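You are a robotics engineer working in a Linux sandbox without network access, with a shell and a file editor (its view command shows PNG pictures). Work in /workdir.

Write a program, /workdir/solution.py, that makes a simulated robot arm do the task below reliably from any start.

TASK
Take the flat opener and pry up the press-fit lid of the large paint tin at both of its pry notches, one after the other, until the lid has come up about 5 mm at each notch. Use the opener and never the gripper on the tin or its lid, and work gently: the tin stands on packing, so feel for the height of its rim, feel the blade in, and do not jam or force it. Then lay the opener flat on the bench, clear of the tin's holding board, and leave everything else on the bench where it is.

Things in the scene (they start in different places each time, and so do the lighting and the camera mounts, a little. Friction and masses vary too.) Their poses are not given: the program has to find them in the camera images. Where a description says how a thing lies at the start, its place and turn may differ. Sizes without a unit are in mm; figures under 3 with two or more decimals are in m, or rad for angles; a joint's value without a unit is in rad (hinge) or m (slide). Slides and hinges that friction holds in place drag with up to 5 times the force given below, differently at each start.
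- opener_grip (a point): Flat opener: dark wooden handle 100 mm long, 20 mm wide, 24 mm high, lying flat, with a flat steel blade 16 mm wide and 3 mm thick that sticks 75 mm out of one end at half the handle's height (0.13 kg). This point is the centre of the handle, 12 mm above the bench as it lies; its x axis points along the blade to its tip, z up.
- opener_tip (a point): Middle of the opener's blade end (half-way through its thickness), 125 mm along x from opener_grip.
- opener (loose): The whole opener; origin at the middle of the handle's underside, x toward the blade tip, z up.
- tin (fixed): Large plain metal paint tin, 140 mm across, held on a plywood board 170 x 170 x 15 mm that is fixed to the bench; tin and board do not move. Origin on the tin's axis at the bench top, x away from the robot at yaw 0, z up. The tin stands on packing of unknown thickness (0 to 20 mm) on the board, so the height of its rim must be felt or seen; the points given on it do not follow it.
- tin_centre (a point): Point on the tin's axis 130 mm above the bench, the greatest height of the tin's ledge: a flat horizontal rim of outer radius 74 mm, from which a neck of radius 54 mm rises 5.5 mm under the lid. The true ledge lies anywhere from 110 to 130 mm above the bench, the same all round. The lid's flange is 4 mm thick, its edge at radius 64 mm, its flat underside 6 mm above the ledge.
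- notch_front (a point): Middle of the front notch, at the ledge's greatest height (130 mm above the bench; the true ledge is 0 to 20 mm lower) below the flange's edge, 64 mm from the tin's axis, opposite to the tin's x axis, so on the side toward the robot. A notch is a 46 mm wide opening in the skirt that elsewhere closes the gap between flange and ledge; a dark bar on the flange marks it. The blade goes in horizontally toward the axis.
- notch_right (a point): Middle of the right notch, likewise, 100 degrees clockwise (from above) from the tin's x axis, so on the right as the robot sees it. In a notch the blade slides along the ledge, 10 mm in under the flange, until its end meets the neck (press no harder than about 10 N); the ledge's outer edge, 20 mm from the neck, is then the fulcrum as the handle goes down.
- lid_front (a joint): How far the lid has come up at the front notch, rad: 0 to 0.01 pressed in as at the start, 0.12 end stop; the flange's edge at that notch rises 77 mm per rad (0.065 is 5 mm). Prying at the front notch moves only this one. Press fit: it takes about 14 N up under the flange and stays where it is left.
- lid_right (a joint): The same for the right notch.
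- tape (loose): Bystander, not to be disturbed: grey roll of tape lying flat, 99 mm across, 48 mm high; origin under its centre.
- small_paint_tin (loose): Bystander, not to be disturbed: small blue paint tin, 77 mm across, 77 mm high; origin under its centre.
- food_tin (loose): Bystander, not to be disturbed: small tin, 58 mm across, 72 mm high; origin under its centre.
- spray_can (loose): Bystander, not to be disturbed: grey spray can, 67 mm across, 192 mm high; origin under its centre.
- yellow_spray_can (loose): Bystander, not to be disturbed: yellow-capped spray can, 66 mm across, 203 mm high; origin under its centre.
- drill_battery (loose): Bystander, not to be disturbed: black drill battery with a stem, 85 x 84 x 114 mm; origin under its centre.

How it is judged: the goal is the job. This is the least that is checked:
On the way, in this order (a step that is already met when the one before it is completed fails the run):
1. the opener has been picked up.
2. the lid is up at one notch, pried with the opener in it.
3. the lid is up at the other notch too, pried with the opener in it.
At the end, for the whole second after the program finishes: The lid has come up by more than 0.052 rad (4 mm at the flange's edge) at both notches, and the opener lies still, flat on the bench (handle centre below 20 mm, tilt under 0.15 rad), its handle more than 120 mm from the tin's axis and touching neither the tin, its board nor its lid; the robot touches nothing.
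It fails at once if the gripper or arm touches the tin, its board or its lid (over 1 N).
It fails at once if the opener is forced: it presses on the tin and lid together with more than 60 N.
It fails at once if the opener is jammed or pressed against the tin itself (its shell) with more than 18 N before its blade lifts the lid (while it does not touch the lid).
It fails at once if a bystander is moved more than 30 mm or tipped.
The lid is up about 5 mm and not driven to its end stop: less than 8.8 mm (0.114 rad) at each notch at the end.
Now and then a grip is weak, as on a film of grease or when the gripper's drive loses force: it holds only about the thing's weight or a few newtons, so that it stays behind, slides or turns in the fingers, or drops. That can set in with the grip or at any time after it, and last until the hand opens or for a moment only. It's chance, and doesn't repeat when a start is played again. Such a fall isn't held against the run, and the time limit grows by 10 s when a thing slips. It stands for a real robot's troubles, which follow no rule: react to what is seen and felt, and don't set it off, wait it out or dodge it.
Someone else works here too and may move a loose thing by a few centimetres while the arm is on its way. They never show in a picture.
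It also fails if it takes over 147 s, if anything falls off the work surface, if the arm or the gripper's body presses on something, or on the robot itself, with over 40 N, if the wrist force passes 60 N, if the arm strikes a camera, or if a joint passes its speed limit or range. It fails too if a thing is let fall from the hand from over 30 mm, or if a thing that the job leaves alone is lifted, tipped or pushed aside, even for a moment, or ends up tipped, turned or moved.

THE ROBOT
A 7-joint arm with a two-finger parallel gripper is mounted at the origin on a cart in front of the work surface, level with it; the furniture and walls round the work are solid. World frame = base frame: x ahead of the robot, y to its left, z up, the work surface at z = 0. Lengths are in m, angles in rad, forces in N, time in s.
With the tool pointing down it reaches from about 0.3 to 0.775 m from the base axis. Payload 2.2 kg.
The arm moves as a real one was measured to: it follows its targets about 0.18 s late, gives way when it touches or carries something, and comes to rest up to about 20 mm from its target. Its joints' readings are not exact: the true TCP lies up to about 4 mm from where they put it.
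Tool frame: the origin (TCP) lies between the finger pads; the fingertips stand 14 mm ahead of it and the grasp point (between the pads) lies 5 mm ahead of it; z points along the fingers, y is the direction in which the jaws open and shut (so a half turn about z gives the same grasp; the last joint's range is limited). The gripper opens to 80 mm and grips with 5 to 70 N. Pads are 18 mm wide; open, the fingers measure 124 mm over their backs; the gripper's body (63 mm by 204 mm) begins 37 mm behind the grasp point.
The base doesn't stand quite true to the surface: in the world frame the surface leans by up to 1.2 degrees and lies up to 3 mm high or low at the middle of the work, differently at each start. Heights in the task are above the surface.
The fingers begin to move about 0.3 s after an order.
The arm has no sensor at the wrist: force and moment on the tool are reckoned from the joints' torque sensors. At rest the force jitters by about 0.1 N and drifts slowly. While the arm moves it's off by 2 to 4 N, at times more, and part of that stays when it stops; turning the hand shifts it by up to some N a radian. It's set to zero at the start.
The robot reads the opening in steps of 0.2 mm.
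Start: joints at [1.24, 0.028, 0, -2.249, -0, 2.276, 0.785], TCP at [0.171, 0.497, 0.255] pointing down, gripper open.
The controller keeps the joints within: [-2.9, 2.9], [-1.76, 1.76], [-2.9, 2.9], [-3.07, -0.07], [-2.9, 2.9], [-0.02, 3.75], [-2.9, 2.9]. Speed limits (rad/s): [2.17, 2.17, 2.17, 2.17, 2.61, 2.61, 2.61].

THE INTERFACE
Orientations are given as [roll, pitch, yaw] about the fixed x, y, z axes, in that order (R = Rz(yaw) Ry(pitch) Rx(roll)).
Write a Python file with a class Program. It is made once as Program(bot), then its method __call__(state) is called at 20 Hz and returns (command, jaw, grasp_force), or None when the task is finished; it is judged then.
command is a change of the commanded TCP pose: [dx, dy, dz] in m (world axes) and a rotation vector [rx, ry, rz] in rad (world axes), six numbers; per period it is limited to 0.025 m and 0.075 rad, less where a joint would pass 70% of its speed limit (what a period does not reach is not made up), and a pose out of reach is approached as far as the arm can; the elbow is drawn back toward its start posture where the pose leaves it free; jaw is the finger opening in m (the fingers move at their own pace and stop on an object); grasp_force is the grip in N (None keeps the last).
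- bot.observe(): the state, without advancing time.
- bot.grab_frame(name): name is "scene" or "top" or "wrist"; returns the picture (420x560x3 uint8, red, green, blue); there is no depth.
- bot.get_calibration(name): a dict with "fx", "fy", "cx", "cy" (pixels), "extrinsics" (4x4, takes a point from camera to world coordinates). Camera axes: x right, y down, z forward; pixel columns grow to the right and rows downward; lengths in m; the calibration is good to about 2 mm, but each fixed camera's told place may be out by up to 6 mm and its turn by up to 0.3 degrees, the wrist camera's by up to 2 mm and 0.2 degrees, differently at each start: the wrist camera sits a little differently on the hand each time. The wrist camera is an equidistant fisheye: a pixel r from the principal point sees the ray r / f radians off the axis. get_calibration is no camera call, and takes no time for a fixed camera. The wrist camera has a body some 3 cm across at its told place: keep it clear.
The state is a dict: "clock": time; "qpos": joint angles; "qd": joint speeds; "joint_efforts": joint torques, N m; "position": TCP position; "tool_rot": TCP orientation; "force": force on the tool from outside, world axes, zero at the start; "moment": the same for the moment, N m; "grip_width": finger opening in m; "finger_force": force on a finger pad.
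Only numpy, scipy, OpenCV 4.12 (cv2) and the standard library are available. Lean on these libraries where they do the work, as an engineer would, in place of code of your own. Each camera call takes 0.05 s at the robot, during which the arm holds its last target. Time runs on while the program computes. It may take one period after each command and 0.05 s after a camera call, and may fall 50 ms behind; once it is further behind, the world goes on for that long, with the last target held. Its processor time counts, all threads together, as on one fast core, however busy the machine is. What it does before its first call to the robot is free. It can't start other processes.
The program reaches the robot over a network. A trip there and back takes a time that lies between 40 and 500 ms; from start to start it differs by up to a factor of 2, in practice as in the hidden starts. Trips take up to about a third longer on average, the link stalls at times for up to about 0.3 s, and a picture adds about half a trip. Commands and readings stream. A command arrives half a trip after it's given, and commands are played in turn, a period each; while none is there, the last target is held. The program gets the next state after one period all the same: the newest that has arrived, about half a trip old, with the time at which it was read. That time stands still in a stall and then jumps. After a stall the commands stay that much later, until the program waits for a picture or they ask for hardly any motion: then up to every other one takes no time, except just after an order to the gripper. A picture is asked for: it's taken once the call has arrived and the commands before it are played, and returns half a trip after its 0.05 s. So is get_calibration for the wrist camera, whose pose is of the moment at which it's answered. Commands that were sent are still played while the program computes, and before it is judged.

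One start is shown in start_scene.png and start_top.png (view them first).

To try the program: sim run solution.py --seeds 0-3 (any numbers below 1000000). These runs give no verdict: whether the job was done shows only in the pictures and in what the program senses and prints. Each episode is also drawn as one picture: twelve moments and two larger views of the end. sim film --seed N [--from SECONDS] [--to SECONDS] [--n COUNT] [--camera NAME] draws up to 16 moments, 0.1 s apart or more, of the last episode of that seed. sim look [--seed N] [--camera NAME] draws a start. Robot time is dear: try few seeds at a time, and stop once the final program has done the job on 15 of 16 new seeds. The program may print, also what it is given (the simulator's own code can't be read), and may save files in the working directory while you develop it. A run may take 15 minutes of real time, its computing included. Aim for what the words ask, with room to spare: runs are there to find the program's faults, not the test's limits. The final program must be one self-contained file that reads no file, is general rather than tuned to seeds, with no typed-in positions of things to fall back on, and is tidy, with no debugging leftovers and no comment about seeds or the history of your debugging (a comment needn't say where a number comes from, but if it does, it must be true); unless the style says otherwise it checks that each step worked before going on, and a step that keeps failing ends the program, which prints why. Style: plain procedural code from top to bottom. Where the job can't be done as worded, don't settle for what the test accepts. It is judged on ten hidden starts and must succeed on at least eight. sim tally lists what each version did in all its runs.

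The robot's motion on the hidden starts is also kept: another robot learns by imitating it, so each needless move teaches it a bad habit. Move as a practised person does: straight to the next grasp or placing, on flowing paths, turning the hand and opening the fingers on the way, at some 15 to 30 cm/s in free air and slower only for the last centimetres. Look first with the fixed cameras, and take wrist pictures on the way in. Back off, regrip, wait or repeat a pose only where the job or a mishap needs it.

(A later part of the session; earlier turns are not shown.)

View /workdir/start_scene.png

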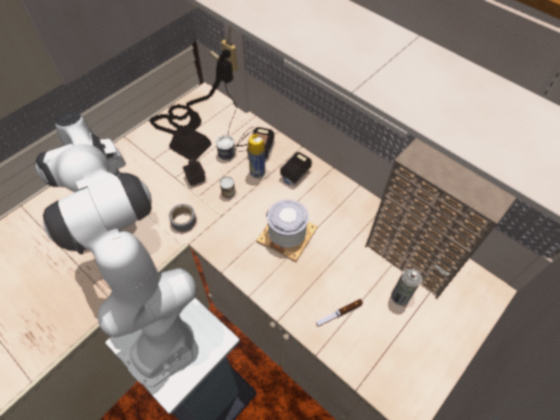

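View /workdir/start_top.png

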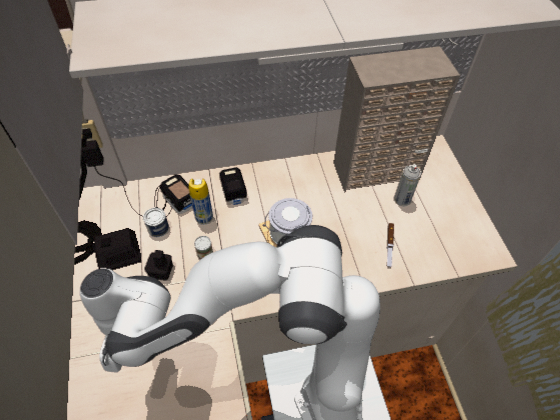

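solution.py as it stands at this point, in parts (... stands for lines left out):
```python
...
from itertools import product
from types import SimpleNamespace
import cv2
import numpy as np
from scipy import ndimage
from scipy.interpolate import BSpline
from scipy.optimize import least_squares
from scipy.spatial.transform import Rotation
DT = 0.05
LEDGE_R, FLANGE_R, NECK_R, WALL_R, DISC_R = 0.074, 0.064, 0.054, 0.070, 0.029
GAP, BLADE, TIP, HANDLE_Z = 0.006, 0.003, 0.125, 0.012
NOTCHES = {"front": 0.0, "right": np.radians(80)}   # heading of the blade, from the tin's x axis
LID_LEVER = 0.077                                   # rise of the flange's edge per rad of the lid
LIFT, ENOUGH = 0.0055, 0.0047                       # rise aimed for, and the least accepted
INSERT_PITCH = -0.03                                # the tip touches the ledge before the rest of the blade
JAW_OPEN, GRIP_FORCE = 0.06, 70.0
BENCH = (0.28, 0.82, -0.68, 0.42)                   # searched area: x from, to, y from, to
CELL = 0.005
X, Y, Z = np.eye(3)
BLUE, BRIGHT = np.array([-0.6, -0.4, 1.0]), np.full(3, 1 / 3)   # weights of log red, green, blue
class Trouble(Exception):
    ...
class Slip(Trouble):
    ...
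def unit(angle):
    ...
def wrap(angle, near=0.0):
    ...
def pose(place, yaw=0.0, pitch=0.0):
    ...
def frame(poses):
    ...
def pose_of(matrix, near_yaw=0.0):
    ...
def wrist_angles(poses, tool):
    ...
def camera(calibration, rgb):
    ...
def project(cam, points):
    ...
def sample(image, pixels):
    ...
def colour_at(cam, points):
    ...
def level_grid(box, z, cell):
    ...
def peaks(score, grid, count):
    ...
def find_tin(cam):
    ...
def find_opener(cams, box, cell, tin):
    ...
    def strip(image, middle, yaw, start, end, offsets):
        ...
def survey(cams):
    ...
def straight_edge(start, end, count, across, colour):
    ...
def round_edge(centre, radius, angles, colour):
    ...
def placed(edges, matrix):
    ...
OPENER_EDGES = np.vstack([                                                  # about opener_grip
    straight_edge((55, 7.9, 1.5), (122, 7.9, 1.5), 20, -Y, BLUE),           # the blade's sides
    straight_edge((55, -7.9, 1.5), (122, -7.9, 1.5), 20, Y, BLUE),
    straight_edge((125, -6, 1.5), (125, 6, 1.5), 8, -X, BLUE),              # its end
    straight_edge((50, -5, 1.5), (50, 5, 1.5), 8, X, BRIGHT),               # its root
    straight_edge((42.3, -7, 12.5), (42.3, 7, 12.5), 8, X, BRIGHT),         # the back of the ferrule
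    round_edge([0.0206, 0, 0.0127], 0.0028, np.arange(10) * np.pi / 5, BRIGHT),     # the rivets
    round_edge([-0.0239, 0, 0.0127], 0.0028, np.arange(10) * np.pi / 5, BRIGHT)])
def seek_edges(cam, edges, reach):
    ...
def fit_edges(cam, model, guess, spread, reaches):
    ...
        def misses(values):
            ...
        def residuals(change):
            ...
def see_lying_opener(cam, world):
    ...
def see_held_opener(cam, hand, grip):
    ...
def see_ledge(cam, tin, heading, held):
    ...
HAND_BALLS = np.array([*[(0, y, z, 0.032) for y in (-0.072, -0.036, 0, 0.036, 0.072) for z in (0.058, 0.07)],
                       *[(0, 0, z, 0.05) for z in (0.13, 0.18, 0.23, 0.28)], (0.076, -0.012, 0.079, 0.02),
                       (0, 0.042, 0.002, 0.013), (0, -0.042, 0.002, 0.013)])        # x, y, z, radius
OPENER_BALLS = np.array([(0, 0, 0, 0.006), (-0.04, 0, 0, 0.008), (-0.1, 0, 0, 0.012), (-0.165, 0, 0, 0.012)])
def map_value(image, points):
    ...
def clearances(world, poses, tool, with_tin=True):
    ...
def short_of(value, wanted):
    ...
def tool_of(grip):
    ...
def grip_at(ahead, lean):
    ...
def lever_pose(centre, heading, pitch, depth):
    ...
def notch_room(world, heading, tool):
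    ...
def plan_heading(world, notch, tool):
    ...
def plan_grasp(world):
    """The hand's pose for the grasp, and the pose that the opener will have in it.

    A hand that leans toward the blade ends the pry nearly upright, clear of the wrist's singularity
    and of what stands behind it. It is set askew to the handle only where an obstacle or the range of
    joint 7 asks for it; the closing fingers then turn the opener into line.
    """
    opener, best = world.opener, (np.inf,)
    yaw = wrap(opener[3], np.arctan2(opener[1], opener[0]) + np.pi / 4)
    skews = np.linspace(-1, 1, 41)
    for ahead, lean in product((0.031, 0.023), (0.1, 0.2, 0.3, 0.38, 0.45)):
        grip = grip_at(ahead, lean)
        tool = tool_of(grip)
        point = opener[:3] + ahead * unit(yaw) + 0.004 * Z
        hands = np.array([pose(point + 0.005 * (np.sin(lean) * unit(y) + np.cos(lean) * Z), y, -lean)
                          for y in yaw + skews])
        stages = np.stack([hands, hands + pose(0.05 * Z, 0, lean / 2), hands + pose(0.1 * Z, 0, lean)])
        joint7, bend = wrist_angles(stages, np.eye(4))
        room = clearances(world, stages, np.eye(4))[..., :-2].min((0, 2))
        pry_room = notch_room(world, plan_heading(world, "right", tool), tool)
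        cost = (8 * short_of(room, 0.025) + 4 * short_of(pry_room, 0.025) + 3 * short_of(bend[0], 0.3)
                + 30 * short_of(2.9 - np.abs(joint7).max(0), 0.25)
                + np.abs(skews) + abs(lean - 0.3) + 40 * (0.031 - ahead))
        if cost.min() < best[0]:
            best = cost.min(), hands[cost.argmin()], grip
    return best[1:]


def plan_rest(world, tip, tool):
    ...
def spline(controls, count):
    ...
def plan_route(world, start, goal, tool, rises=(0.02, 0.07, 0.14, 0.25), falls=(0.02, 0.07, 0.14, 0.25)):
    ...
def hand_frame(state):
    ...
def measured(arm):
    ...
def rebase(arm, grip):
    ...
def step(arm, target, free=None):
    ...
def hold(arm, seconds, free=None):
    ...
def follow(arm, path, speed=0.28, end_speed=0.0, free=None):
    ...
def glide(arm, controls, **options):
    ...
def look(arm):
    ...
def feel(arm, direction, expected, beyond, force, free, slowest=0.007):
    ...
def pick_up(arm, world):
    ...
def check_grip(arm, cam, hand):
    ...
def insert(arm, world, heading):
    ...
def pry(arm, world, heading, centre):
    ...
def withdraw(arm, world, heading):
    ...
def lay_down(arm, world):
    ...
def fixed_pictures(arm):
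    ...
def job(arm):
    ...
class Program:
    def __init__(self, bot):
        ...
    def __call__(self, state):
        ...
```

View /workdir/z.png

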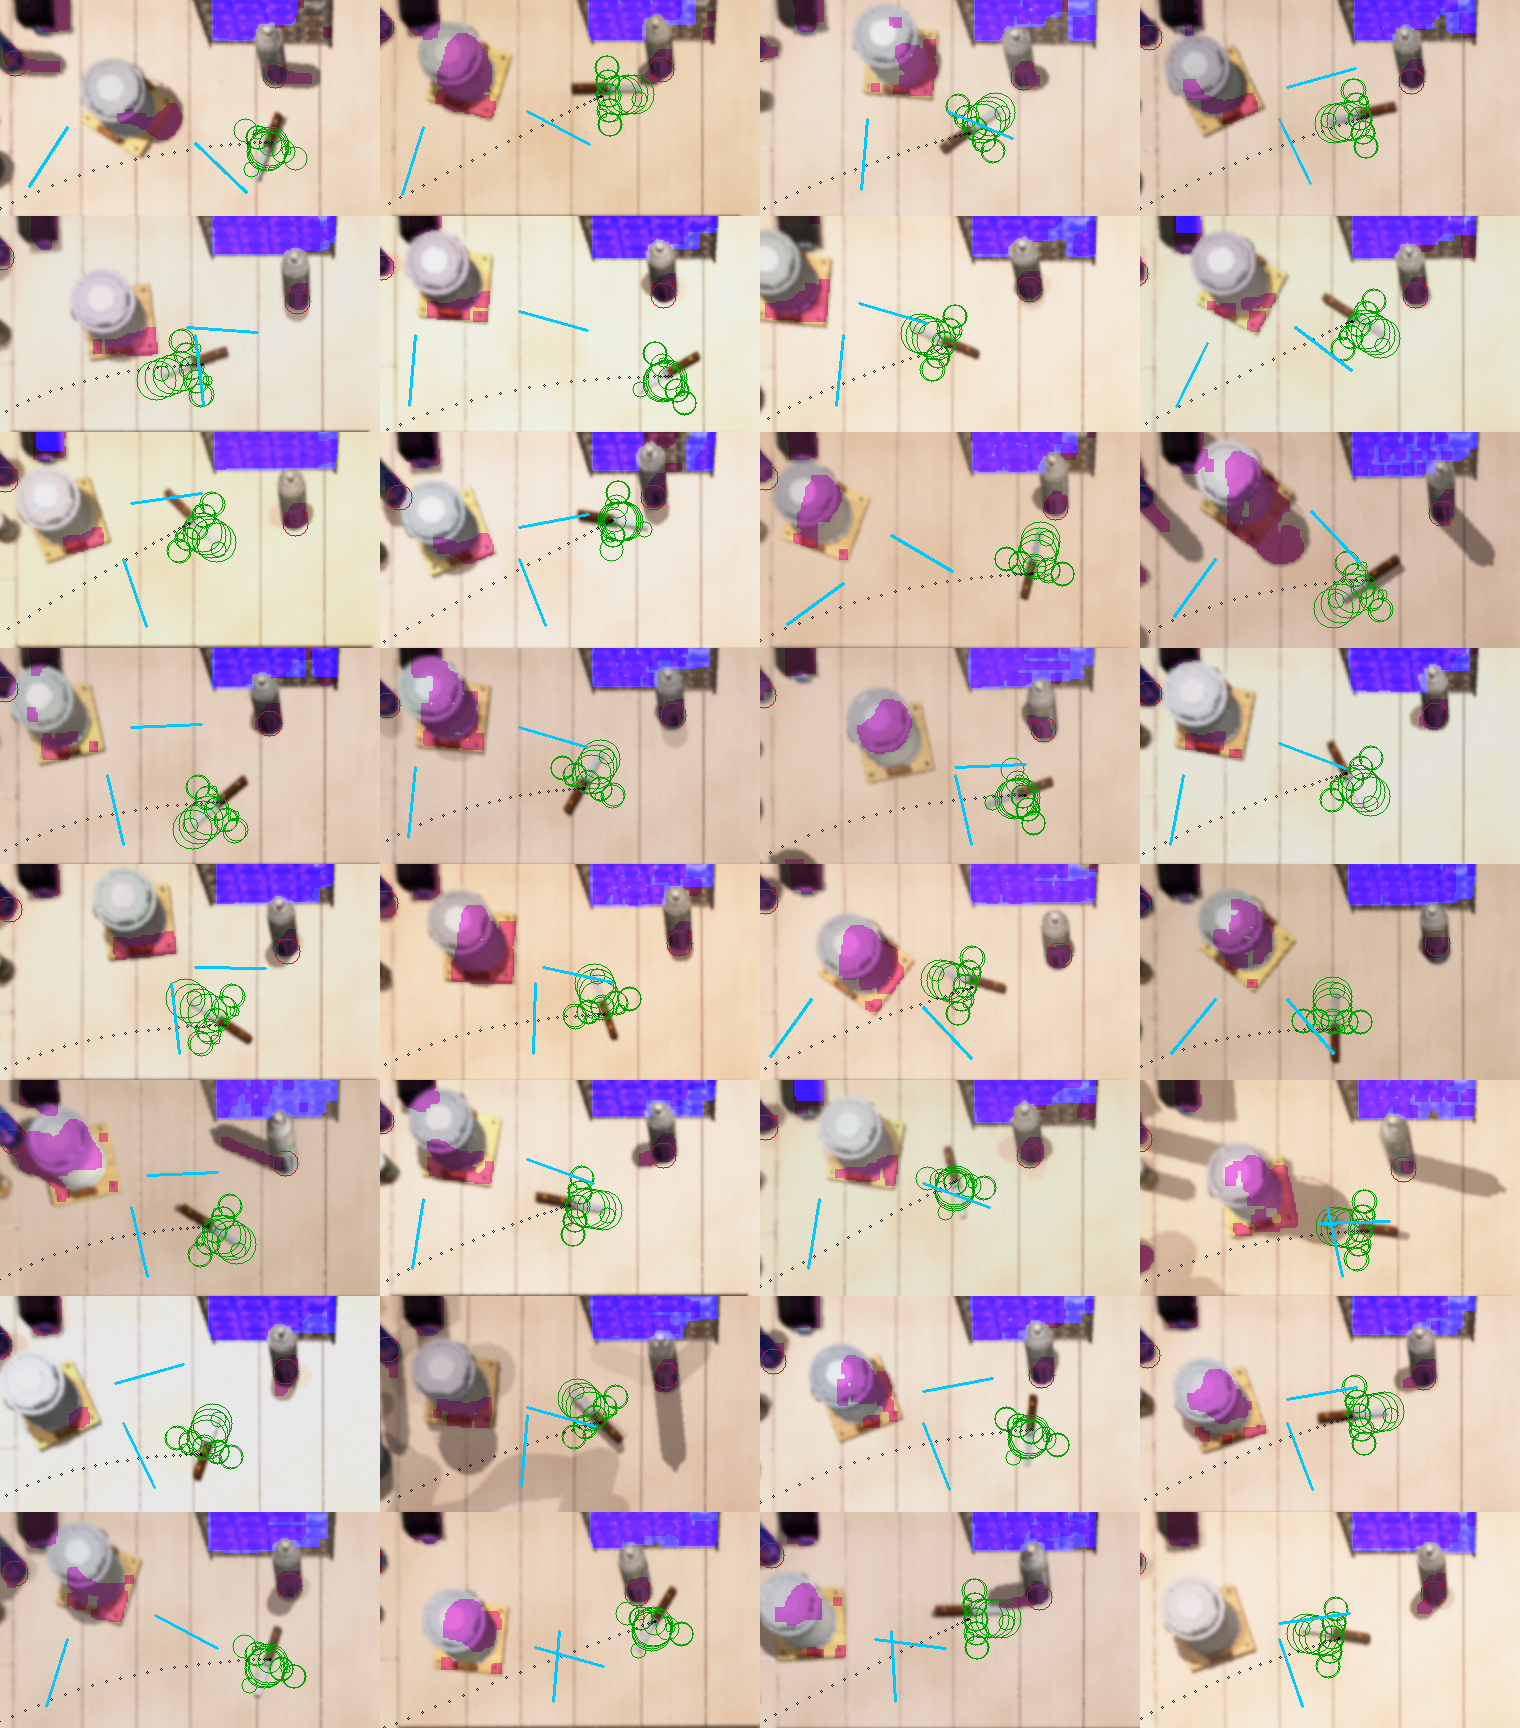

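```bash
cd /workdir; python3 - <<'E'
s=open('solution.py').read()
s=s.replace("+ np.abs(skews) + abs(lean - 0.3)","+ 0.4 * np.ptp(joint7, axis=0) + np.abs(skews) + abs(lean - 0.3)")
open('solution.py','w').write(s)
E
cat > dbg.py <<'E'

import pickle
_look, _job, _P = look, job, Program
PICS, LOG = [], []
def look(arm):
    t=arm.state['clock']
    cam, hand = yield from _look(arm)
    PICS.append(dict(tag=LOG[-1]['tag'],cal={k:v for k,v in cam.items() if k!='log'},im=(np.exp(cam['log'])-8).round().astype('u1'),hand=hand,grip=arm.grip,tin=arm.world.tin.copy(),opener=arm.world.opener,t=arm.state['clock'],qd=arm.state['qd']))
    return cam, hand
def job(arm):
    yield from _job(arm)
    print('done at %.1f'%arm.state['clock'], 'lag',arm.lag)
    if TRUTH:
        w=arm.world; rebase(arm,None); h=w.tin[3]+0.7
        yield from glide(arm,[arm.target*[1,1,0,1,0,0]+pose(.25*Z),pose(w.tin[:3]-.1*unit(h)+.09*Z,h,.3),pose(w.tin[:3]-.08*unit(h)+.05*Z,h,.3)])
        yield from hold(arm,.6); yield from look(arm); PICS[-1]['tag']='truth'
class Program(_P):
    def __call__(s,st):
        try: r=_P.__call__(s,st)
        except Exception:
            import traceback; traceback.print_exc(); print(traceback.format_exc()); r=None
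        a=s.arm; g=s.steps; names=[]
        while g is not None and hasattr(g,'gi_code'): names.append(g.gi_code.co_name); g=g.gi_yieldfrom
        LOG.append(dict(st,tag='.'.join(n for n in names if n not in('job','step','follow')),target=a.target.copy(),trim=a.trim.copy(),meas=measured(a),tin=a.world.tin.copy() if hasattr(a,'world') else None))
        if r is None:
            k='%.4f'%a.bot.get_calibration('scene')['extrinsics'][2,3]; print('key',k)
            pickle.dump((LOG,PICS),open('/workdir/d/r_%s.pkl'%k,'wb'))
        return r
E
cat > go.sh <<'E'
(cat solution.py; echo "TRUTH=${2:-1}"; cat dbg.py $3) > dev.py
sim run dev.py --seeds $1 | tee last.txt | grep -v -e drawn -e printed
python3 - <<'P'
import re,os
for m in re.finditer(r'seed (\d+): (?:(?!seed \d+:).)*?key ([\d.]+)',open('last.txt').read(),re.S): os.replace('d/r_%s.pkl'%m[2],'d/s%s.pkl'%m[1])
P
E
cat > show.py <<'E'
import pickle,sys
from solution import *
np.set_printoptions(precision=1,suppress=True,linewidth=220,sign=' ')
L,P=pickle.load(open('d/s%s.pkl'%sys.argv[1],'rb'));n=int(sys.argv[2]);pat=sys.argv[3:] 
for i,l in enumerate(L):
    if i%n or (pat and not any(p in l['tag'] for p in pat)): continue
    h=l['target'][3];R=np.array([unit(h),unit(h+np.pi/2),Z]);c=l['tin'][:3]
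    f=lambda p:'%6.1f %5.1f %6.1f | %6.3f'%(*(R@(p[:3]-c)*1e3),p[4])
    print('%-14s %5.2f T %s  M %s %6.3f %6.3f trim %s F %s My %.2f w %.1f %.0f'%(l['tag'],l['clock'],f(l['target']),f(l['meas']),l['meas'][3]-h,l['meas'][5],R@l['trim'][:3]*1e3,R@l['force'],(R@l['moment'])[1],l['grip_width']*1e3,l['finger_force']))
E
cat > pics.py <<'E'
import pickle,sys,cv2,numpy as np
ims=[]
for s in sys.argv[1:]:
    L,P=pickle.load(open('d/s%s.pkl'%s,'rb'))
    for p in P:
        im=(255*(p['im']/255.)**.75).astype('u1');cv2.putText(im,'%s %s %.1f'%(s,p['tag'],p['t']),(5,412),0,.5,(255,255,0));ims.append(im)
while len(ims)%4: ims.append(0*im)
im=np.vstack([np.hstack(ims[i:i+4]) for i in range(0,len(ims),4)])
cv2.imwrite('z.png',cv2.resize(im,None,fx=.8,fy=.8,interpolation=cv2.INTER_AREA)[...,::-1])
E
sh go.sh 1; python3 show.py 1 4; python3 pics.py 1
```

View /workdir/z.png

```text
seed 1: ran (32.27 s, 0.17 s of it while the program computed)
  peaks (forces smoothed over 0.04 s; joint_speed as a share of its limit): {'wrist_N': 22.08, 'joint_speed': 0.4}
    Giving up: the blade is stuck in the notch
    key 1.4411
1 run
pick_up.glide   0.00 T  282.9 573.0  133.5 | -0.005  M  283.2 573.4  132.1 | -0.005  0.002  0.000 trim [-0.  0. -0.] F [ 0.  0.  0.] My -0.01 w 80.6 0
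pick_up.glide   1.69 T  227.5 576.6  138.0 | -0.005  M  239.6 592.9  132.1 | -0.005  0.076  0.000 trim [-0.  0. -0.] F [ 0.1  0.2  0.1] My -0.01 w 80.6 0
pick_up.glide   1.91 T  108.7 566.4  135.0 | -0.005  M  138.7 624.3  132.1 | -0.005  0.242  0.000 trim [-0.  0. -0.] F [ 0.   0.1  0.1] My -0.01 w 80.6 0
pick_up.glide   2.09 T  -21.6 523.4  127.9 | -0.004  M   12.0 639.1  132.1 | -0.005  0.441 -0.000 trim [-0.  0. -0.] F [-0.3  0.7 -0.1] My 0.03 w 80.6 0
pick_up.glide   2.27 T -127.9 454.2  119.6 | -0.004  M -108.9 619.4  131.4 | -0.008  0.589 -0.001 trim [-0.  0. -0.] F [ 0.3  3.2 -0.1] My -0.01 w 74.2 0
pick_up.glide   2.50 T -206.6 366.6  110.9 | -0.004  M -214.1 542.1  128.3 | -0.022  0.608 -0.001 trim [-0. -0. -0.] F [-1.2  3.9 -1.1] My 0.09 w 60.4 0
pick_up.glide   2.71 T -256.0 268.8  102.0 | -0.003  M -291.4 435.2  122.7 | -0.025  0.589  0.001 trim [-0. -0. -0.] F [-1.6  3.1 -0. ] My 0.01 w 59.9 0
pick_up.glide   2.92 T -276.5 168.3   93.2 | -0.003  M -339.6 320.9  114.6 | -0.025  0.568 -0.002 trim [-0. -0. -0.] F [-4.1  0.4 -1. ] My 0.13 w 59.9 0
pick_up.glide   3.05 T -269.7  72.0   84.5 | -0.003  M -371.3 227.5  109.3 | -0.024  0.627 -0.003 trim [-0. -0. -0.] F [-3.2  1.4  1. ] My -0.01 w 59.9 0
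pick_up.glide   3.31 T -239.0 -14.4   76.0 | -0.002  M -355.0 110.4   98.2 | -0.022  0.563 -0.007 trim [-0. -0. -0.] F [-6.1 -0.2  0.3] My 0.12 w 59.9 0
pick_up.glide   3.50 T -188.3 -86.5   67.6 | -0.002  M -324.6  17.5   90.1 | -0.020  0.556 -0.007 trim [-0. -0. -0.] F [-5.   0.7 -1.8] My 0.22 w 59.9 0
pick_up.glide   3.72 T -122.1 -140.9   59.3 | -0.002  M -271.1 -64.9   84.5 | -0.014  0.529 -0.000 trim [-0. -0. -0.] F [-7.2 -1.3 -1.6] My 0.30 w 59.9 0
pick_up.glide   3.91 T  -45.1 -175.4   51.0 | -0.001  M -209.6 -127.0   79.5 | -0.009  0.526  0.009 trim [-0. -0. -0.] F [-7.7 -2.9  1.4] My 0.09 w 59.9 0
pick_up.glide   4.08 T   37.8 -188.7   42.4 | -0.001  M -141.8 -170.3   71.6 | -0.004  0.542  0.009 trim [-0. -0. -0.] F [-9.3 -3.4 -2.3] My 0.42 w 59.9 0
pick_up.glide   4.31 T  122.0 -180.4   33.5 | -0.001  M  -53.2 -191.3   63.4 |  0.000  0.517  0.006 trim [ 0. -0. -0.] F [-8.6 -5.  -0.6] My 0.27 w 59.9 0
pick_up.glide   4.52 T  202.7 -151.2   23.8 | -0.000  M   28.2 -188.5   55.7 | -0.001  0.513  0.006 trim [ 0. -0. -0.] F [-6.9 -7.  -0.9] My 0.27 w 59.9 0
pick_up.glide   4.72 T  268.6 -108.5   13.7 | -0.000  M  104.1 -167.1   48.0 |  0.001  0.491  0.008 trim [ 0. -0. -0.] F [-8.6 -7.8 -0.3] My 0.25 w 59.9 0
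pick_up.glide   4.89 T  307.1 -72.9    4.7 | -0.000  M  163.9 -139.0   40.3 |  0.011  0.441  0.012 trim [ 0. -0. -0.] F [-6.8 -7.8  1.9] My 0.05 w 59.9 0
pick_up.glide   5.12 T  320.1 -58.5   -1.1 | -0.000  M  226.5 -110.3   29.4 |  0.020  0.298  0.010 trim [ 0. -0. -0.] F [-9.3 -7.5  1.7] My 0.11 w 59.9 0
pick_up.glide   5.30 T  322.2 -56.1   -4.2 |  0.000  M  269.8 -91.0   20.1 |  0.023  0.177  0.005 trim [ 0. -0. -0.] F [-9.2 -8.1  1. ] My 0.14 w 59.9 0
pick_up.look.look.hold  5.49 T  322.2 -56.1   -4.2 |  0.000  M  302.0 -76.3    9.0 |  0.026  0.084  0.000 trim [ 0. -0. -0.] F [-8.2 -7.8  0.9] My 0.09 w 59.9 0
pick_up.glide   6.32 T  319.1 -62.5   -9.4 | -0.004  M  317.9 -63.4   -7.6 |  0.009  0.004  0.007 trim [ 3.9  4.3  3.3] F [ -8.6 -10.1   1.2] My 0.14 w 59.9 0
pick_up.glide   6.51 T  328.3 -49.5  -22.2 | -0.077  M  319.4 -55.3   -7.5 |  0.008  0.029  0.008 trim [ 3.7  4.4  3.3] F [ -8.2 -10.1   1.2] My 0.14 w 59.9 0
pick_up.glide   6.71 T  338.1 -34.1  -45.9 | -0.160  M  320.6 -46.0   -7.6 |  0.008  0.057  0.008 trim [ 3.6  4.4  3.3] F [ -8.1 -10.3   1.2] My 0.13 w 59.9 0
pick_up.glide   6.92 T  342.3 -27.1  -75.4 | -0.197  M  321.0 -41.6   -9.0 | -0.011  0.065  0.006 trim [ 3.7  4.4  3.3] F [-8.9 -9.3  1.4] My 0.17 w 59.9 0
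pick_up.glide   7.12 T  342.7 -26.4  -92.4 | -0.200  M  328.7 -40.4  -16.8 | -0.056  0.041 -0.006 trim [ 3.7  4.8  3.2] F [-7.8 -8.2  2.5] My -0.01 w 59.9 0
pick_up.glide   7.32 T  342.7 -26.4  -97.8 | -0.200  M  336.0 -36.5  -34.9 | -0.121 -0.002 -0.015 trim [ 3.3  5.6  3.7] F [-7.7 -8.6  3.2] My -0.10 w 59.9 0
pick_up         7.50 T  342.7 -26.4  -97.9 | -0.200  M  342.5 -33.8  -63.0 | -0.161 -0.022 -0.022 trim [ 3.   6.8  4.2] F [-8.  -8.7  2.2] My -0.13 w 59.9 0
pick_up         7.72 T  342.7 -26.4  -97.9 | -0.200  M  342.1 -32.7  -90.6 | -0.184 -0.028 -0.035 trim [ 2.8  8.2  4.5] F [-7.3 -6.2  2.1] My -0.22 w 59.9 0
pick_up         7.92 T  342.7 -26.4  -97.9 | -0.200  M  340.0 -29.1  -96.1 | -0.192 -0.027 -0.029 trim [ 3.3  9.1  4.6] F [-6.6 -6.9  2.1] My -0.20 w 59.9 0
pick_up         8.05 T  342.7 -26.4  -97.9 | -0.200  M  339.2 -27.0  -95.1 | -0.197 -0.026 -0.023 trim [ 4.   9.4  4.4] F [-6.3 -6.7  2.1] My -0.20 w 59.9 0
pick_up         8.32 T  342.7 -26.4  -97.9 | -0.200  M  339.2 -24.6  -93.4 | -0.205 -0.023 -0.014 trim [ 4.7  9.1  3.5] F [-6.8 -7.   1.9] My -0.16 w 59.9 0
pick_up         8.51 T  342.7 -26.4  -97.9 | -0.200  M  339.5 -23.9  -92.9 | -0.208 -0.019 -0.010 trim [ 5.5  8.7  2.4] F [-7.1 -7.3  1.9] My -0.15 w 59.9 0
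pick_up         8.69 T  342.7 -26.4  -97.9 | -0.200  M  340.1 -23.6  -92.8 | -0.209 -0.015 -0.006 trim [ 6.1  8.   1.3] F [-7.3 -7.6  1.9] My -0.15 w 59.9 0
pick_up         8.90 T  342.7 -26.4  -97.9 | -0.200  M  341.0 -23.6  -93.3 | -0.209 -0.011 -0.003 trim [ 6.5  7.4  0.2] F [-7.7 -7.6  2.7] My -0.18 w 59.9 0
pick_up         9.12 T  342.7 -26.4  -97.9 | -0.200  M  341.9 -23.9  -94.5 | -0.208 -0.007 -0.001 trim [ 6.7  6.8 -0.6] F [-7.4 -7.2  2.6] My -0.20 w 59.9 0
pick_up         9.32 T  342.7 -26.4  -97.9 | -0.200  M  342.7 -24.2  -95.8 | -0.207 -0.003  0.001 trim [ 6.8  6.3 -1.2] F [-8.1 -7.1  3.1] My -0.19 w 59.9 0
pick_up         9.52 T  342.7 -26.4  -97.9 | -0.200  M  343.4 -24.5  -96.9 | -0.206 -0.000  0.002 trim [ 6.7  5.9 -1.5] F [-7.8 -6.8  3.3] My -0.21 w 59.9 0
pick_up         9.69 T  342.7 -26.4  -97.9 | -0.200  M  343.8 -24.7  -97.7 | -0.205  0.003  0.003 trim [ 6.5  5.5 -1.6] F [-8.1 -6.5  3.6] My -0.23 w 59.9 0
pick_up         9.92 T  342.7 -26.4  -97.9 | -0.200  M  344.2 -24.8  -98.4 | -0.204  0.006  0.004 trim [ 6.2  5.1 -1.6] F [-8.  -7.4  3.6] My -0.22 w 59.9 0
pick_up        10.12 T  342.7 -26.4  -97.9 | -0.200  M  344.4 -24.9  -98.8 | -0.203  0.009  0.005 trim [ 5.9  4.9 -1.5] F [-7.8 -7.3  3.6] My -0.24 w 48.4 0
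pick_up        10.32 T  342.7 -26.4  -97.9 | -0.200  M  344.5 -24.9  -99.0 | -0.203  0.012  0.005 trim [ 5.9  4.9 -1.5] F [-7.7 -7.1  3.5] My -0.24 w 29.3 0
insert.glide   10.51 T  433.8 -31.1 -102.7 |  0.001  M  435.2 -30.5 -106.8 |  0.000 -0.003  0.006 trim [ 3.9  3.8 -0.6] F [-8.1 -6.8  3.9] My -0.20 w 19.5 69
insert.glide   10.72 T  412.2 -57.6  -86.5 |  0.009  M  433.2 -51.5 -106.8 |  0.000 -0.050  0.006 trim [ 4.1  3.6 -0.6] F [-8.1 -6.3  3.4] My -0.22 w 19.5 69
insert.glide   10.85 T  361.9 -106.1  -63.7 |  0.025  M  425.4 -96.6 -106.8 | -0.000 -0.154  0.007 trim [ 4.4  3.1 -0.6] F [-8.8 -5.3  3.4] My -0.18 w 19.5 69
insert.glide   11.12 T  295.7 -149.1  -40.0 |  0.046  M  409.4 -148.7 -106.6 |  0.000 -0.276  0.007 trim [ 4.8  2.5 -0.6] F [-8.7 -4.3  1.7] My -0.18 w 19.5 69
insert.glide   11.31 T  223.6 -176.0  -16.7 |  0.067  M  377.4 -197.5 -102.8 |  0.004 -0.385  0.007 trim [ 5.1  1.9 -0.6] F [-5.8 -4.  -1.4] My -0.25 w 19.5 69
insert.glide   11.51 T  151.0 -184.2    6.7 |  0.089  M  317.0 -233.9  -84.9 |  0.012 -0.439  0.010 trim [ 5.3  1.2 -0.6] F [-6.2 -2.  -1.7] My -0.15 w 19.5 69
insert.glide   11.67 T   82.9 -173.4   30.4 |  0.112  M  247.0 -256.1  -63.6 |  0.024 -0.485  0.011 trim [ 5.4  0.4 -0.6] F [-7.3 -3.1 -2.2] My -0.00 w 19.5 69
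insert.glide   11.90 T   24.5 -144.5   54.0 |  0.135  M  155.9 -250.9  -33.4 |  0.044 -0.477  0.010 trim [ 5.4 -0.4 -0.6] F [-7.5 -1.4 -1.9] My 0.05 w 19.5 69
insert.glide   12.07 T  -20.6 -100.4   75.6 |  0.159  M   83.9 -238.5  -12.8 |  0.060 -0.508  0.010 trim [ 5.3 -1.2 -0.6] F [-7.3 -0.8 -0.7] My 0.00 w 19.5 69
insert.glide   12.32 T  -47.9 -46.3   88.8 |  0.183  M   15.0 -194.8   16.3 |  0.086 -0.490  0.014 trim [ 5.  -2.  -0.6] F [-8.2 -0.6 -1. ] My 0.10 w 19.5 69
insert.glide   12.50 T  -55.1  -6.8   77.8 |  0.200  M  -19.5 -150.5   39.1 |  0.117 -0.461  0.023 trim [ 4.8 -2.5 -0.6] F [-8.9  0.7  0.2] My 0.08 w 19.5 69
insert.glide   12.72 T  -55.3  -0.3   61.3 |  0.202  M  -35.3 -95.8   63.8 |  0.149 -0.317  0.028 trim [ 4.8 -2.6 -0.6] F [-9.2 -0.4 -1.1] My 0.19 w 19.5 69
insert.glide   12.91 T  -55.3  -0.0   55.8 |  0.202  M  -44.6 -47.9   80.2 |  0.177 -0.174  0.028 trim [ 4.8 -2.6 -0.6] F [-6.4 -0.2 -1.8] My 0.21 w 19.5 69
insert.look.look.hold 13.09 T  -55.3  -0.0   55.6 |  0.202  M  -53.9 -15.1   80.9 |  0.190 -0.067  0.015 trim [ 4.8 -2.6 -0.6] F [-6.9 -0.2 -0.3] My 0.14 w 19.5 69
insert.glide   13.29 T  -60.2   2.0   51.0 |  0.216  M  -60.1   2.0   51.4 |  0.221 -0.000  0.011 trim [ 4.5  0.8  3.8] F [-7.2  0.4  0.6] My 0.01 w 19.5 69
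insert.glide   14.11 T  -62.2   1.5   46.0 |  0.156  M  -60.0   2.0   51.4 |  0.221 -0.002  0.011 trim [ 4.5  0.8  3.8] F [-6.7  0.9  0.1] My 0.01 w 19.5 69
insert.glide   14.30 T  -65.1   0.8   37.6 |  0.071  M  -59.9   2.0   51.4 |  0.221 -0.006  0.011 trim [ 4.5  0.9  3.8] F [-6.8  1.1  0.1] My 0.03 w 19.5 69
insert.glide   14.52 T  -67.6   0.2   27.5 | -0.004  M  -59.8   2.0   51.3 |  0.221 -0.005  0.010 trim [ 4.5  1.   3.8] F [-6.9  1.5 -0. ] My -0.00 w 19.5 69
insert.glide   14.73 T  -68.4   0.0   19.8 | -0.029  M  -65.1  -1.6   45.9 |  0.173  0.003 -0.003 trim [ 4.8  1.4  3.8] F [-5.4  1.5 -0.4] My -0.06 w 19.5 69
insert.feel    14.93 T  -68.5  -0.0   15.4 | -0.030  M  -68.8  -3.9   40.7 |  0.095  0.006 -0.011 trim [ 5.6  2.5  3.7] F [-6.7  1.8 -0.6] My -0.06 w 19.5 69
insert.feel    15.11 T  -68.5  -0.0   10.4 | -0.030  M  -69.5  -4.4   33.4 |  0.039  0.008 -0.014 trim [ 6.4  3.6  3.7] F [-5.7 -0.9  0.8] My -0.29 w 19.5 69
insert.feel    15.32 T  -68.5  -0.0    6.7 | -0.030  M  -68.5  -3.5   23.5 |  0.009  0.008 -0.013 trim [ 6.7  4.5  3.7] F [-6.4 -0.4 -0.6] My -0.24 w 19.5 69
insert.feel    15.49 T  -68.5  -0.0    4.2 | -0.030  M  -68.2  -2.2   17.9 | -0.000  0.007 -0.013 trim [ 6.7  5.1  3.7] F [-5.8 -1.   0.2] My -0.32 w 19.5 69
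insert.feel    15.73 T  -68.5  -0.0    2.5 | -0.030  M  -68.3  -0.9   12.6 | -0.009  0.006 -0.012 trim [ 6.6  5.4  3.7] F [-6.6 -1.1 -0.3] My -0.24 w 19.5 69
insert.feel    15.91 T  -68.5  -0.0    1.1 | -0.030  M  -68.3  -0.2    9.7 | -0.014  0.005 -0.011 trim [ 6.6  5.5  3.7] F [-7.6 -1.  -0.8] My -0.18 w 19.5 69
insert.feel    16.11 T  -68.5  -0.0   -0.3 | -0.030  M  -68.1   0.3    7.4 | -0.018  0.004 -0.009 trim [ 6.5  5.5  3.7] F [-7.6 -2.   0.1] My -0.24 w 19.5 69
insert.feel    16.30 T  -68.5  -0.0   -1.7 | -0.030  M  -68.0   0.7    5.7 | -0.021  0.003 -0.007 trim [ 6.4  5.4  3.7] F [-7.9 -1.6  0.1] My -0.22 w 19.5 69
insert.feel    16.52 T  -68.5  -0.0   -3.1 | -0.030  M  -68.0   0.9    4.1 | -0.024  0.002 -0.005 trim [ 6.3  5.2  3.7] F [-7.9 -1.9  0.3] My -0.26 w 19.5 69
insert.feel    16.73 T  -68.5  -0.0   -4.5 | -0.030  M  -67.8   1.0    3.2 | -0.026  0.001 -0.003 trim [ 6.2  5.   3.7] F [-8.4 -1.8  1.3] My -0.25 w 19.5 69
insert.feel    16.94 T  -68.5  -0.0   -5.9 | -0.030  M  -67.7   1.0    3.0 | -0.027  0.000 -0.002 trim [ 6.   4.8  3.7] F [-8.5 -1.8  1.7] My -0.23 w 19.5 69
insert.glide   17.12 T  -68.5  -0.0   -3.6 | -0.030  M  -67.7   1.0    2.8 | -0.028  0.000 -0.001 trim [ 6.   4.6  3.7] F [-8.7 -1.8  2.3] My -0.24 w 19.5 69
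insert.feel    17.32 T  -67.1  -0.0   -3.6 | -0.030  M  -67.7   1.0    2.6 | -0.028  0.001  0.000 trim [ 6.   4.5  3.7] F [-8.7 -1.6  2.9] My -0.24 w 19.5 69
insert.feel    17.52 T  -65.3  -0.0   -3.6 | -0.030  M  -67.8   1.0    2.3 | -0.029  0.001  0.001 trim [ 6.   4.2  3.7] F [-8.6 -1.6  3.4] My -0.26 w 19.5 69
insert.feel    17.73 T  -63.5  -0.0   -3.6 | -0.030  M  -67.3   1.1    2.6 | -0.028  0.000  0.001 trim [ 6.   4.   3.7] F [-8.8 -1.4  2.2] My -0.21 w 19.5 69
insert.feel    17.89 T  -61.8  -0.0   -3.6 | -0.030  M  -66.9   0.9    2.8 | -0.027  0.000  0.001 trim [ 6.   3.8  3.7] F [-9.  -0.8  1.9] My -0.19 w 19.5 69
insert.feel    18.14 T  -60.3   0.0   -3.6 | -0.030  M  -64.8   0.3    2.7 | -0.026 -0.000  0.002 trim [ 6.   3.7  3.7] F [-9.2 -1.1  1.7] My -0.18 w 19.5 69
insert.feel    18.33 T  -58.9   0.0   -3.6 | -0.030  M  -62.8   0.1    2.7 | -0.025 -0.000  0.002 trim [ 6.   3.7  3.7] F [-9.3 -1.6  1.9] My -0.19 w 19.5 69
insert.feel    18.47 T  -57.5   0.0   -3.6 | -0.030  M  -61.5  -0.0    2.7 | -0.024 -0.001  0.002 trim [ 6.   3.7  3.7] F [-9.6 -1.7  1.9] My -0.17 w 19.5 69
insert.feel    18.74 T  -56.1   0.0   -3.6 | -0.030  M  -59.0  -0.1    2.6 | -0.022 -0.001  0.003 trim [ 6.   3.7  3.7] F [-9.  -1.8  1.5] My -0.17 w 19.5 69
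insert.feel    18.93 T  -54.7   0.0   -3.6 | -0.030  M  -57.4  -0.0    2.6 | -0.021 -0.001  0.003 trim [ 6.   3.7  3.7] F [-8.7 -2.2  1.8] My -0.20 w 19.5 69
insert.feel    19.13 T  -53.3   0.0   -3.6 | -0.030  M  -55.7   0.1    2.5 | -0.020 -0.001  0.004 trim [ 6.   3.7  3.7] F [-8.5 -2.6  1.6] My -0.21 w 19.5 69
insert.feel    19.30 T  -51.9   0.0   -3.6 | -0.030  M  -54.5   0.1    2.5 | -0.020 -0.001  0.003 trim [ 6.   3.7  3.7] F [-8.1 -2.5  1.4] My -0.21 w 19.5 69
insert.feel    19.53 T  -50.5   0.0   -3.6 | -0.030  M  -53.9   0.1    2.4 | -0.024 -0.001  0.002 trim [ 6.   3.6  3.7] F [-8.7 -2.8  1.5] My -0.00 w 19.5 69
insert.feel    19.73 T  -49.1   0.0   -3.6 | -0.030  M  -53.9   0.1    2.4 | -0.028 -0.001  0.001 trim [ 6.   3.6  3.7] F [-9.6 -2.8  1.6] My 0.14 w 19.5 69
insert.feel    19.94 T  -47.7   0.0   -3.6 | -0.030  M  -53.8   0.1    2.3 | -0.032 -0.000 -0.001 trim [ 6.   3.6  3.7] F [-10.1  -3.2   1.8] My 0.31 w 19.5 69
insert.feel    20.09 T  -46.3   0.0   -3.6 | -0.030  M  -53.8   0.1    2.3 | -0.035  0.000 -0.002 trim [ 6.   3.6  3.7] F [-10.7  -3.3   1.7] My 0.44 w 19.5 69
insert.feel    20.32 T  -44.9   0.0   -3.6 | -0.030  M  -53.7   0.1    2.2 | -0.038  0.000 -0.003 trim [ 6.   3.5  3.7] F [-11.5  -3.4   1.8] My 0.63 w 19.5 69
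insert.feel    20.52 T  -43.5   0.0   -3.6 | -0.030  M  -53.7   0.1    2.1 | -0.041  0.001 -0.004 trim [ 6.   3.5  3.7] F [-12.1  -3.4   1.9] My 0.76 w 19.5 69
insert.feel    20.73 T  -42.1   0.0   -3.6 | -0.030  M  -53.7   0.0    2.1 | -0.043  0.001 -0.004 trim [ 6.   3.5  3.7] F [-12.8  -3.8   2.6] My 0.89 w 19.5 69
insert.feel    20.91 T  -40.7   0.0   -3.6 | -0.030  M  -53.6   0.1    2.0 | -0.044  0.001 -0.004 trim [ 6.   3.5  3.7] F [-13.4  -4.    2.6] My 1.04 w 19.5 69
insert.feel    21.13 T  -39.3   0.0   -3.6 | -0.030  M  -53.6   0.1    1.9 | -0.045  0.001 -0.005 trim [ 6.   3.5  3.7] F [-14.2  -4.2   3. ] My 1.21 w 19.5 69
insert.feel    21.34 T  -37.9   0.0   -3.6 | -0.030  M  -53.6   0.1    1.9 | -0.046  0.001 -0.005 trim [ 6.   3.5  3.7] F [-14.9  -4.2   3.2] My 1.35 w 19.5 69
insert.feel    21.51 T  -36.5   0.0   -3.6 | -0.030  M  -53.5   0.1    1.8 | -0.046  0.001 -0.005 trim [ 6.   3.5  3.7] F [-15.5  -4.2   3.6] My 1.47 w 19.5 69
insert.feel    21.74 T  -35.1   0.0   -3.6 | -0.030  M  -53.5   0.1    1.7 | -0.046  0.001 -0.004 trim [ 6.   3.4  3.7] F [-16.4  -4.3   4. ] My 1.64 w 19.5 69
insert.feel    21.93 T  -33.7   0.0   -3.6 | -0.030  M  -53.5   0.1    1.7 | -0.046  0.001 -0.004 trim [ 6.   3.4  3.7] F [-17.   -4.4   4.2] My 1.76 w 19.5 69
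insert.feel    22.14 T  -32.3   0.0   -3.6 | -0.030  M  -53.4   0.1    1.6 | -0.046  0.001 -0.004 trim [ 6.   3.4  3.7] F [-17.8  -4.4   4.5] My 1.91 w 19.5 69
insert.feel    22.34 T  -30.9   0.0   -3.6 | -0.030  M  -53.4   0.1    1.6 | -0.047  0.001 -0.004 trim [ 6.   3.4  3.7] F [-18.4  -4.5   4.8] My 2.06 w 19.5 69
insert.feel    22.52 T  -29.5   0.0   -3.6 | -0.030  M  -53.4   0.2    1.5 | -0.047  0.001 -0.004 trim [ 6.   3.3  3.7] F [-19.1  -4.6   5.1] My 2.17 w 19.5 69
pry            22.74 T  -53.3   0.2    1.0 | -0.024  M  -53.4   0.2    1.4 | -0.047  0.001 -0.004 trim [26.2  3.2 -1.4] F [-19.9  -4.6   5.5] My 2.33 w 19.5 69
pry            22.91 T  -53.4   0.2    1.8 |  0.016  M  -53.3   0.2    1.4 | -0.047  0.001 -0.004 trim [26.1  3.2 -1.4] F [-20.5  -4.6   5.8] My 2.43 w 19.5 69
pry            23.11 T  -53.5   0.2    2.6 |  0.056  M  -53.3   0.2    1.3 | -0.047  0.001 -0.004 trim [26.1  3.2 -1.4] F [-21.3  -4.6   6.3] My 2.60 w 19.5 69
pry            23.33 T  -53.6   0.2    3.4 |  0.096  M  -53.3   0.5    1.1 | -0.045  0.001 -0.003 trim [26.1  3.1 -1.4] F [-22.4  -6.    7.4] My 2.83 w 19.5 69
pry            23.53 T  -53.8   0.2    4.2 |  0.136  M  -53.0   3.1   -0.5 | -0.021  0.004  0.003 trim [26.1  2.6 -1.4] F [-24.7  -5.2  13.2] My 3.34 w 19.5 70
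pry            23.73 T  -53.9   0.2    5.0 |  0.176  M  -53.0   3.9   -0.3 |  0.014  0.005  0.012 trim [26.   1.9 -1.4] F [-24.3  -4.8  12.1] My 3.21 w 19.5 70
pry            23.92 T  -54.2   0.2    5.7 |  0.216  M  -53.0   4.7   -0.0 |  0.051  0.006  0.021 trim [25.9  0.9 -1.4] F [-24.1  -4.5  11.9] My 3.20 w 19.5 70
pry            24.14 T  -54.4   0.2    6.5 |  0.256  M  -52.8   5.7   -0.4 |  0.098  0.015  0.025 trim [25.7 -0.2 -1.4] F [-25.4  -3.7  11.5] My 3.23 w 19.5 70
pry            24.28 T  -54.7   0.2    7.2 |  0.296  M  -52.8   6.0    0.4 |  0.128  0.017  0.024 trim [25.5 -1.5 -1.4] F [-25.3  -2.8  12. ] My 3.21 w 19.5 70
pry            24.53 T  -55.0   0.2    8.0 |  0.336  M  -52.8   6.4    1.4 |  0.182  0.019  0.021 trim [25.3 -2.8 -1.4] F [-26.   -1.6  11.6] My 3.24 w 19.5 70
pry            24.73 T  -55.3   0.2    8.6 |  0.369  M  -52.3   6.7    2.6 |  0.225  0.021  0.017 trim [25.  -4.2 -1.4] F [-23.1  -0.3   9.6] My 2.58 w 19.5 70
pry            24.93 T  -55.5   0.2    9.1 |  0.396  M  -51.2   6.6    4.9 |  0.274  0.024  0.014 trim [24.3 -5.6 -1.4] F [-20.9   1.4   5.9] My 2.58 w 19.5 70
pry            25.12 T  -55.7   0.2    9.4 |  0.417  M  -51.2   6.7    5.9 |  0.313  0.026  0.010 trim [23.6 -7.  -1.4] F [-20.    2.4   5.8] My 2.45 w 19.5 70
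pry            25.34 T  -55.9   0.2    9.8 |  0.435  M  -51.3   6.8    6.9 |  0.355  0.025  0.007 trim [22.7 -8.5 -1.4] F [-20.2   3.5   6. ] My 2.33 w 19.5 70
pry            25.50 T  -56.0   0.2   10.0 |  0.447  M  -51.5   6.7    7.5 |  0.378  0.023  0.005 trim [21.9 -9.9 -1.4] F [-19.9   3.8   5.3] My 2.31 w 19.5 70
pry.hold       25.73 T  -56.0   0.2   10.0 |  0.450  M  -51.8   6.6    8.0 |  0.405  0.021  0.004 trim [ 21.1 -11.4  -1.4] F [-18.7   4.8   4.7] My 2.22 w 19.5 70
pry.hold       25.93 T  -56.0   0.2   10.0 |  0.450  M  -52.1   6.5    8.4 |  0.424  0.019  0.003 trim [ 20.3 -12.8  -1.4] F [-18.9   5.7   4.1] My 2.17 w 19.5 70
pry.look.look.hold 26.11 T  -56.0   0.2   10.0 |  0.450  M  -52.3   6.3    8.7 |  0.437  0.017  0.003 trim [ 19.7 -13.8  -1.4] F [-17.8   5.2   3.6] My 2.10 w 19.5 70
pry.look.look.hold 26.30 T  -56.0   0.2   10.0 |  0.450  M  -52.4   6.2    8.8 |  0.443  0.016  0.003 trim [ 19.7 -13.8  -1.4] F [-17.5   6.    3.1] My 2.05 w 19.5 70
withdraw.glide 27.20 T  -56.1   0.2    9.8 |  0.440  M  -52.5   5.8    9.0 |  0.444  0.016  0.001 trim [ 19.7 -13.8  -1.4] F [-16.5   6.8   2.2] My 1.98 w 19.5 70
withdraw.glide 27.39 T  -56.4   0.1    9.2 |  0.407  M  -52.5   5.8    8.9 |  0.444  0.016  0.001 trim [ 19.7 -13.8  -1.4] F [-16.5   6.8   2.1] My 1.97 w 19.5 70
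withdraw.glide 27.59 T  -57.4   0.1    8.2 |  0.357  M  -52.5   5.8    9.0 |  0.444  0.016  0.001 trim [ 19.7 -13.8  -1.4] F [-16.5   6.7   2.1] My 1.98 w 19.5 70
withdraw.glide 27.81 T  -59.7   0.1    7.0 |  0.286  M  -52.6   5.9    8.9 |  0.444  0.015  0.002 trim [ 19.7 -13.8  -1.4] F [-15.5   6.4   2.8] My 1.72 w 19.5 70
withdraw.glide 28.01 T  -63.7   0.0    6.0 |  0.212  M  -52.6   3.2    7.6 |  0.427 -0.008  0.011 trim [ 19.7 -13.8  -1.4] F [-15.3   5.6   5.7] My 1.30 w 19.5 70
withdraw.glide 28.20 T  -70.2   0.0    5.3 |  0.137  M  -51.4  -1.9    7.2 |  0.385 -0.019  0.007 trim [ 19.7 -13.8  -1.4] F [-12.6   4.9   3. ] My 1.15 w 19.5 70
withdraw.glide 28.41 T  -76.4   0.0    5.2 |  0.090  M  -48.6  -9.1    6.6 |  0.318 -0.030  0.000 trim [ 19.7 -13.8  -1.4] F [-8.5  0.8  1.9] My 0.53 w 19.5 70
withdraw       28.61 T  -78.5  -0.0    5.2 |  0.080  M  -47.3 -13.2    5.4 |  0.249 -0.034 -0.005 trim [ 19.7 -13.8  -1.4] F [-5.7  1.   0.2] My 0.10 w 19.5 70
withdraw       28.77 T  -80.1  -0.0    5.2 |  0.080  M  -49.9 -13.4    3.6 |  0.193 -0.035 -0.008 trim [ 19.7 -13.8  -1.4] F [-5.2  0.2  0.2] My -0.05 w 19.5 70
withdraw       28.94 T  -81.7  -0.0    5.2 |  0.080  M  -55.2 -14.3    1.9 |  0.143 -0.037 -0.012 trim [ 19.7 -13.8  -1.4] F [-5.2  1.2 -2.7] My 0.16 w 19.5 70
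withdraw       29.19 T  -83.3  -0.0    5.2 |  0.080  M  -58.4 -14.8    0.5 |  0.122 -0.037 -0.014 trim [ 19.7 -13.8  -1.4] F [-4.3  1.8 -0.6] My -0.09 w 19.5 70
withdraw       29.40 T  -84.9  -0.0    5.2 |  0.080  M  -58.9 -14.3    0.4 |  0.121 -0.037 -0.014 trim [ 19.7 -13.8  -1.4] F [-4.8  1.4 -0.4] My -0.07 w 19.5 70
withdraw       29.59 T  -86.5  -0.0    5.2 |  0.080  M  -59.2 -13.8    0.4 |  0.120 -0.036 -0.013 trim [ 19.7 -13.8  -1.4] F [-4.5  1.3 -0.1] My -0.10 w 19.5 70
withdraw       29.77 T  -88.1  -0.0    5.2 |  0.080  M  -59.6 -13.2    0.3 |  0.120 -0.035 -0.013 trim [ 19.7 -13.8  -1.4] F [-4.9  0.8 -0.2] My -0.09 w 19.5 70
withdraw       29.95 T  -89.7  -0.0    5.2 |  0.080  M  -60.0 -12.6    0.3 |  0.119 -0.034 -0.013 trim [ 19.7 -13.8  -1.4] F [-4.8  0.7 -0.3] My -0.10 w 19.5 70
withdraw       30.18 T  -91.3  -0.0    5.2 |  0.080  M  -60.5 -11.9    0.3 |  0.118 -0.033 -0.013 trim [ 19.7 -13.8  -1.4] F [-5.2  0.4 -0.1] My -0.10 w 19.5 70
withdraw       30.40 T  -92.9  -0.0    5.2 |  0.080  M  -61.8 -11.3    0.1 |  0.117 -0.032 -0.013 trim [ 19.7 -13.8  -1.4] F [-5.1  1.5 -0.3] My -0.12 w 19.5 70
               30.58 T  -94.1  -0.0    5.2 |  0.080  M  -63.4 -11.2   -0.2 |  0.115 -0.031 -0.013 trim [ 19.7 -13.8  -1.4] F [-4.7  2.1 -0.4] My -0.11 w 19.5 70
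```

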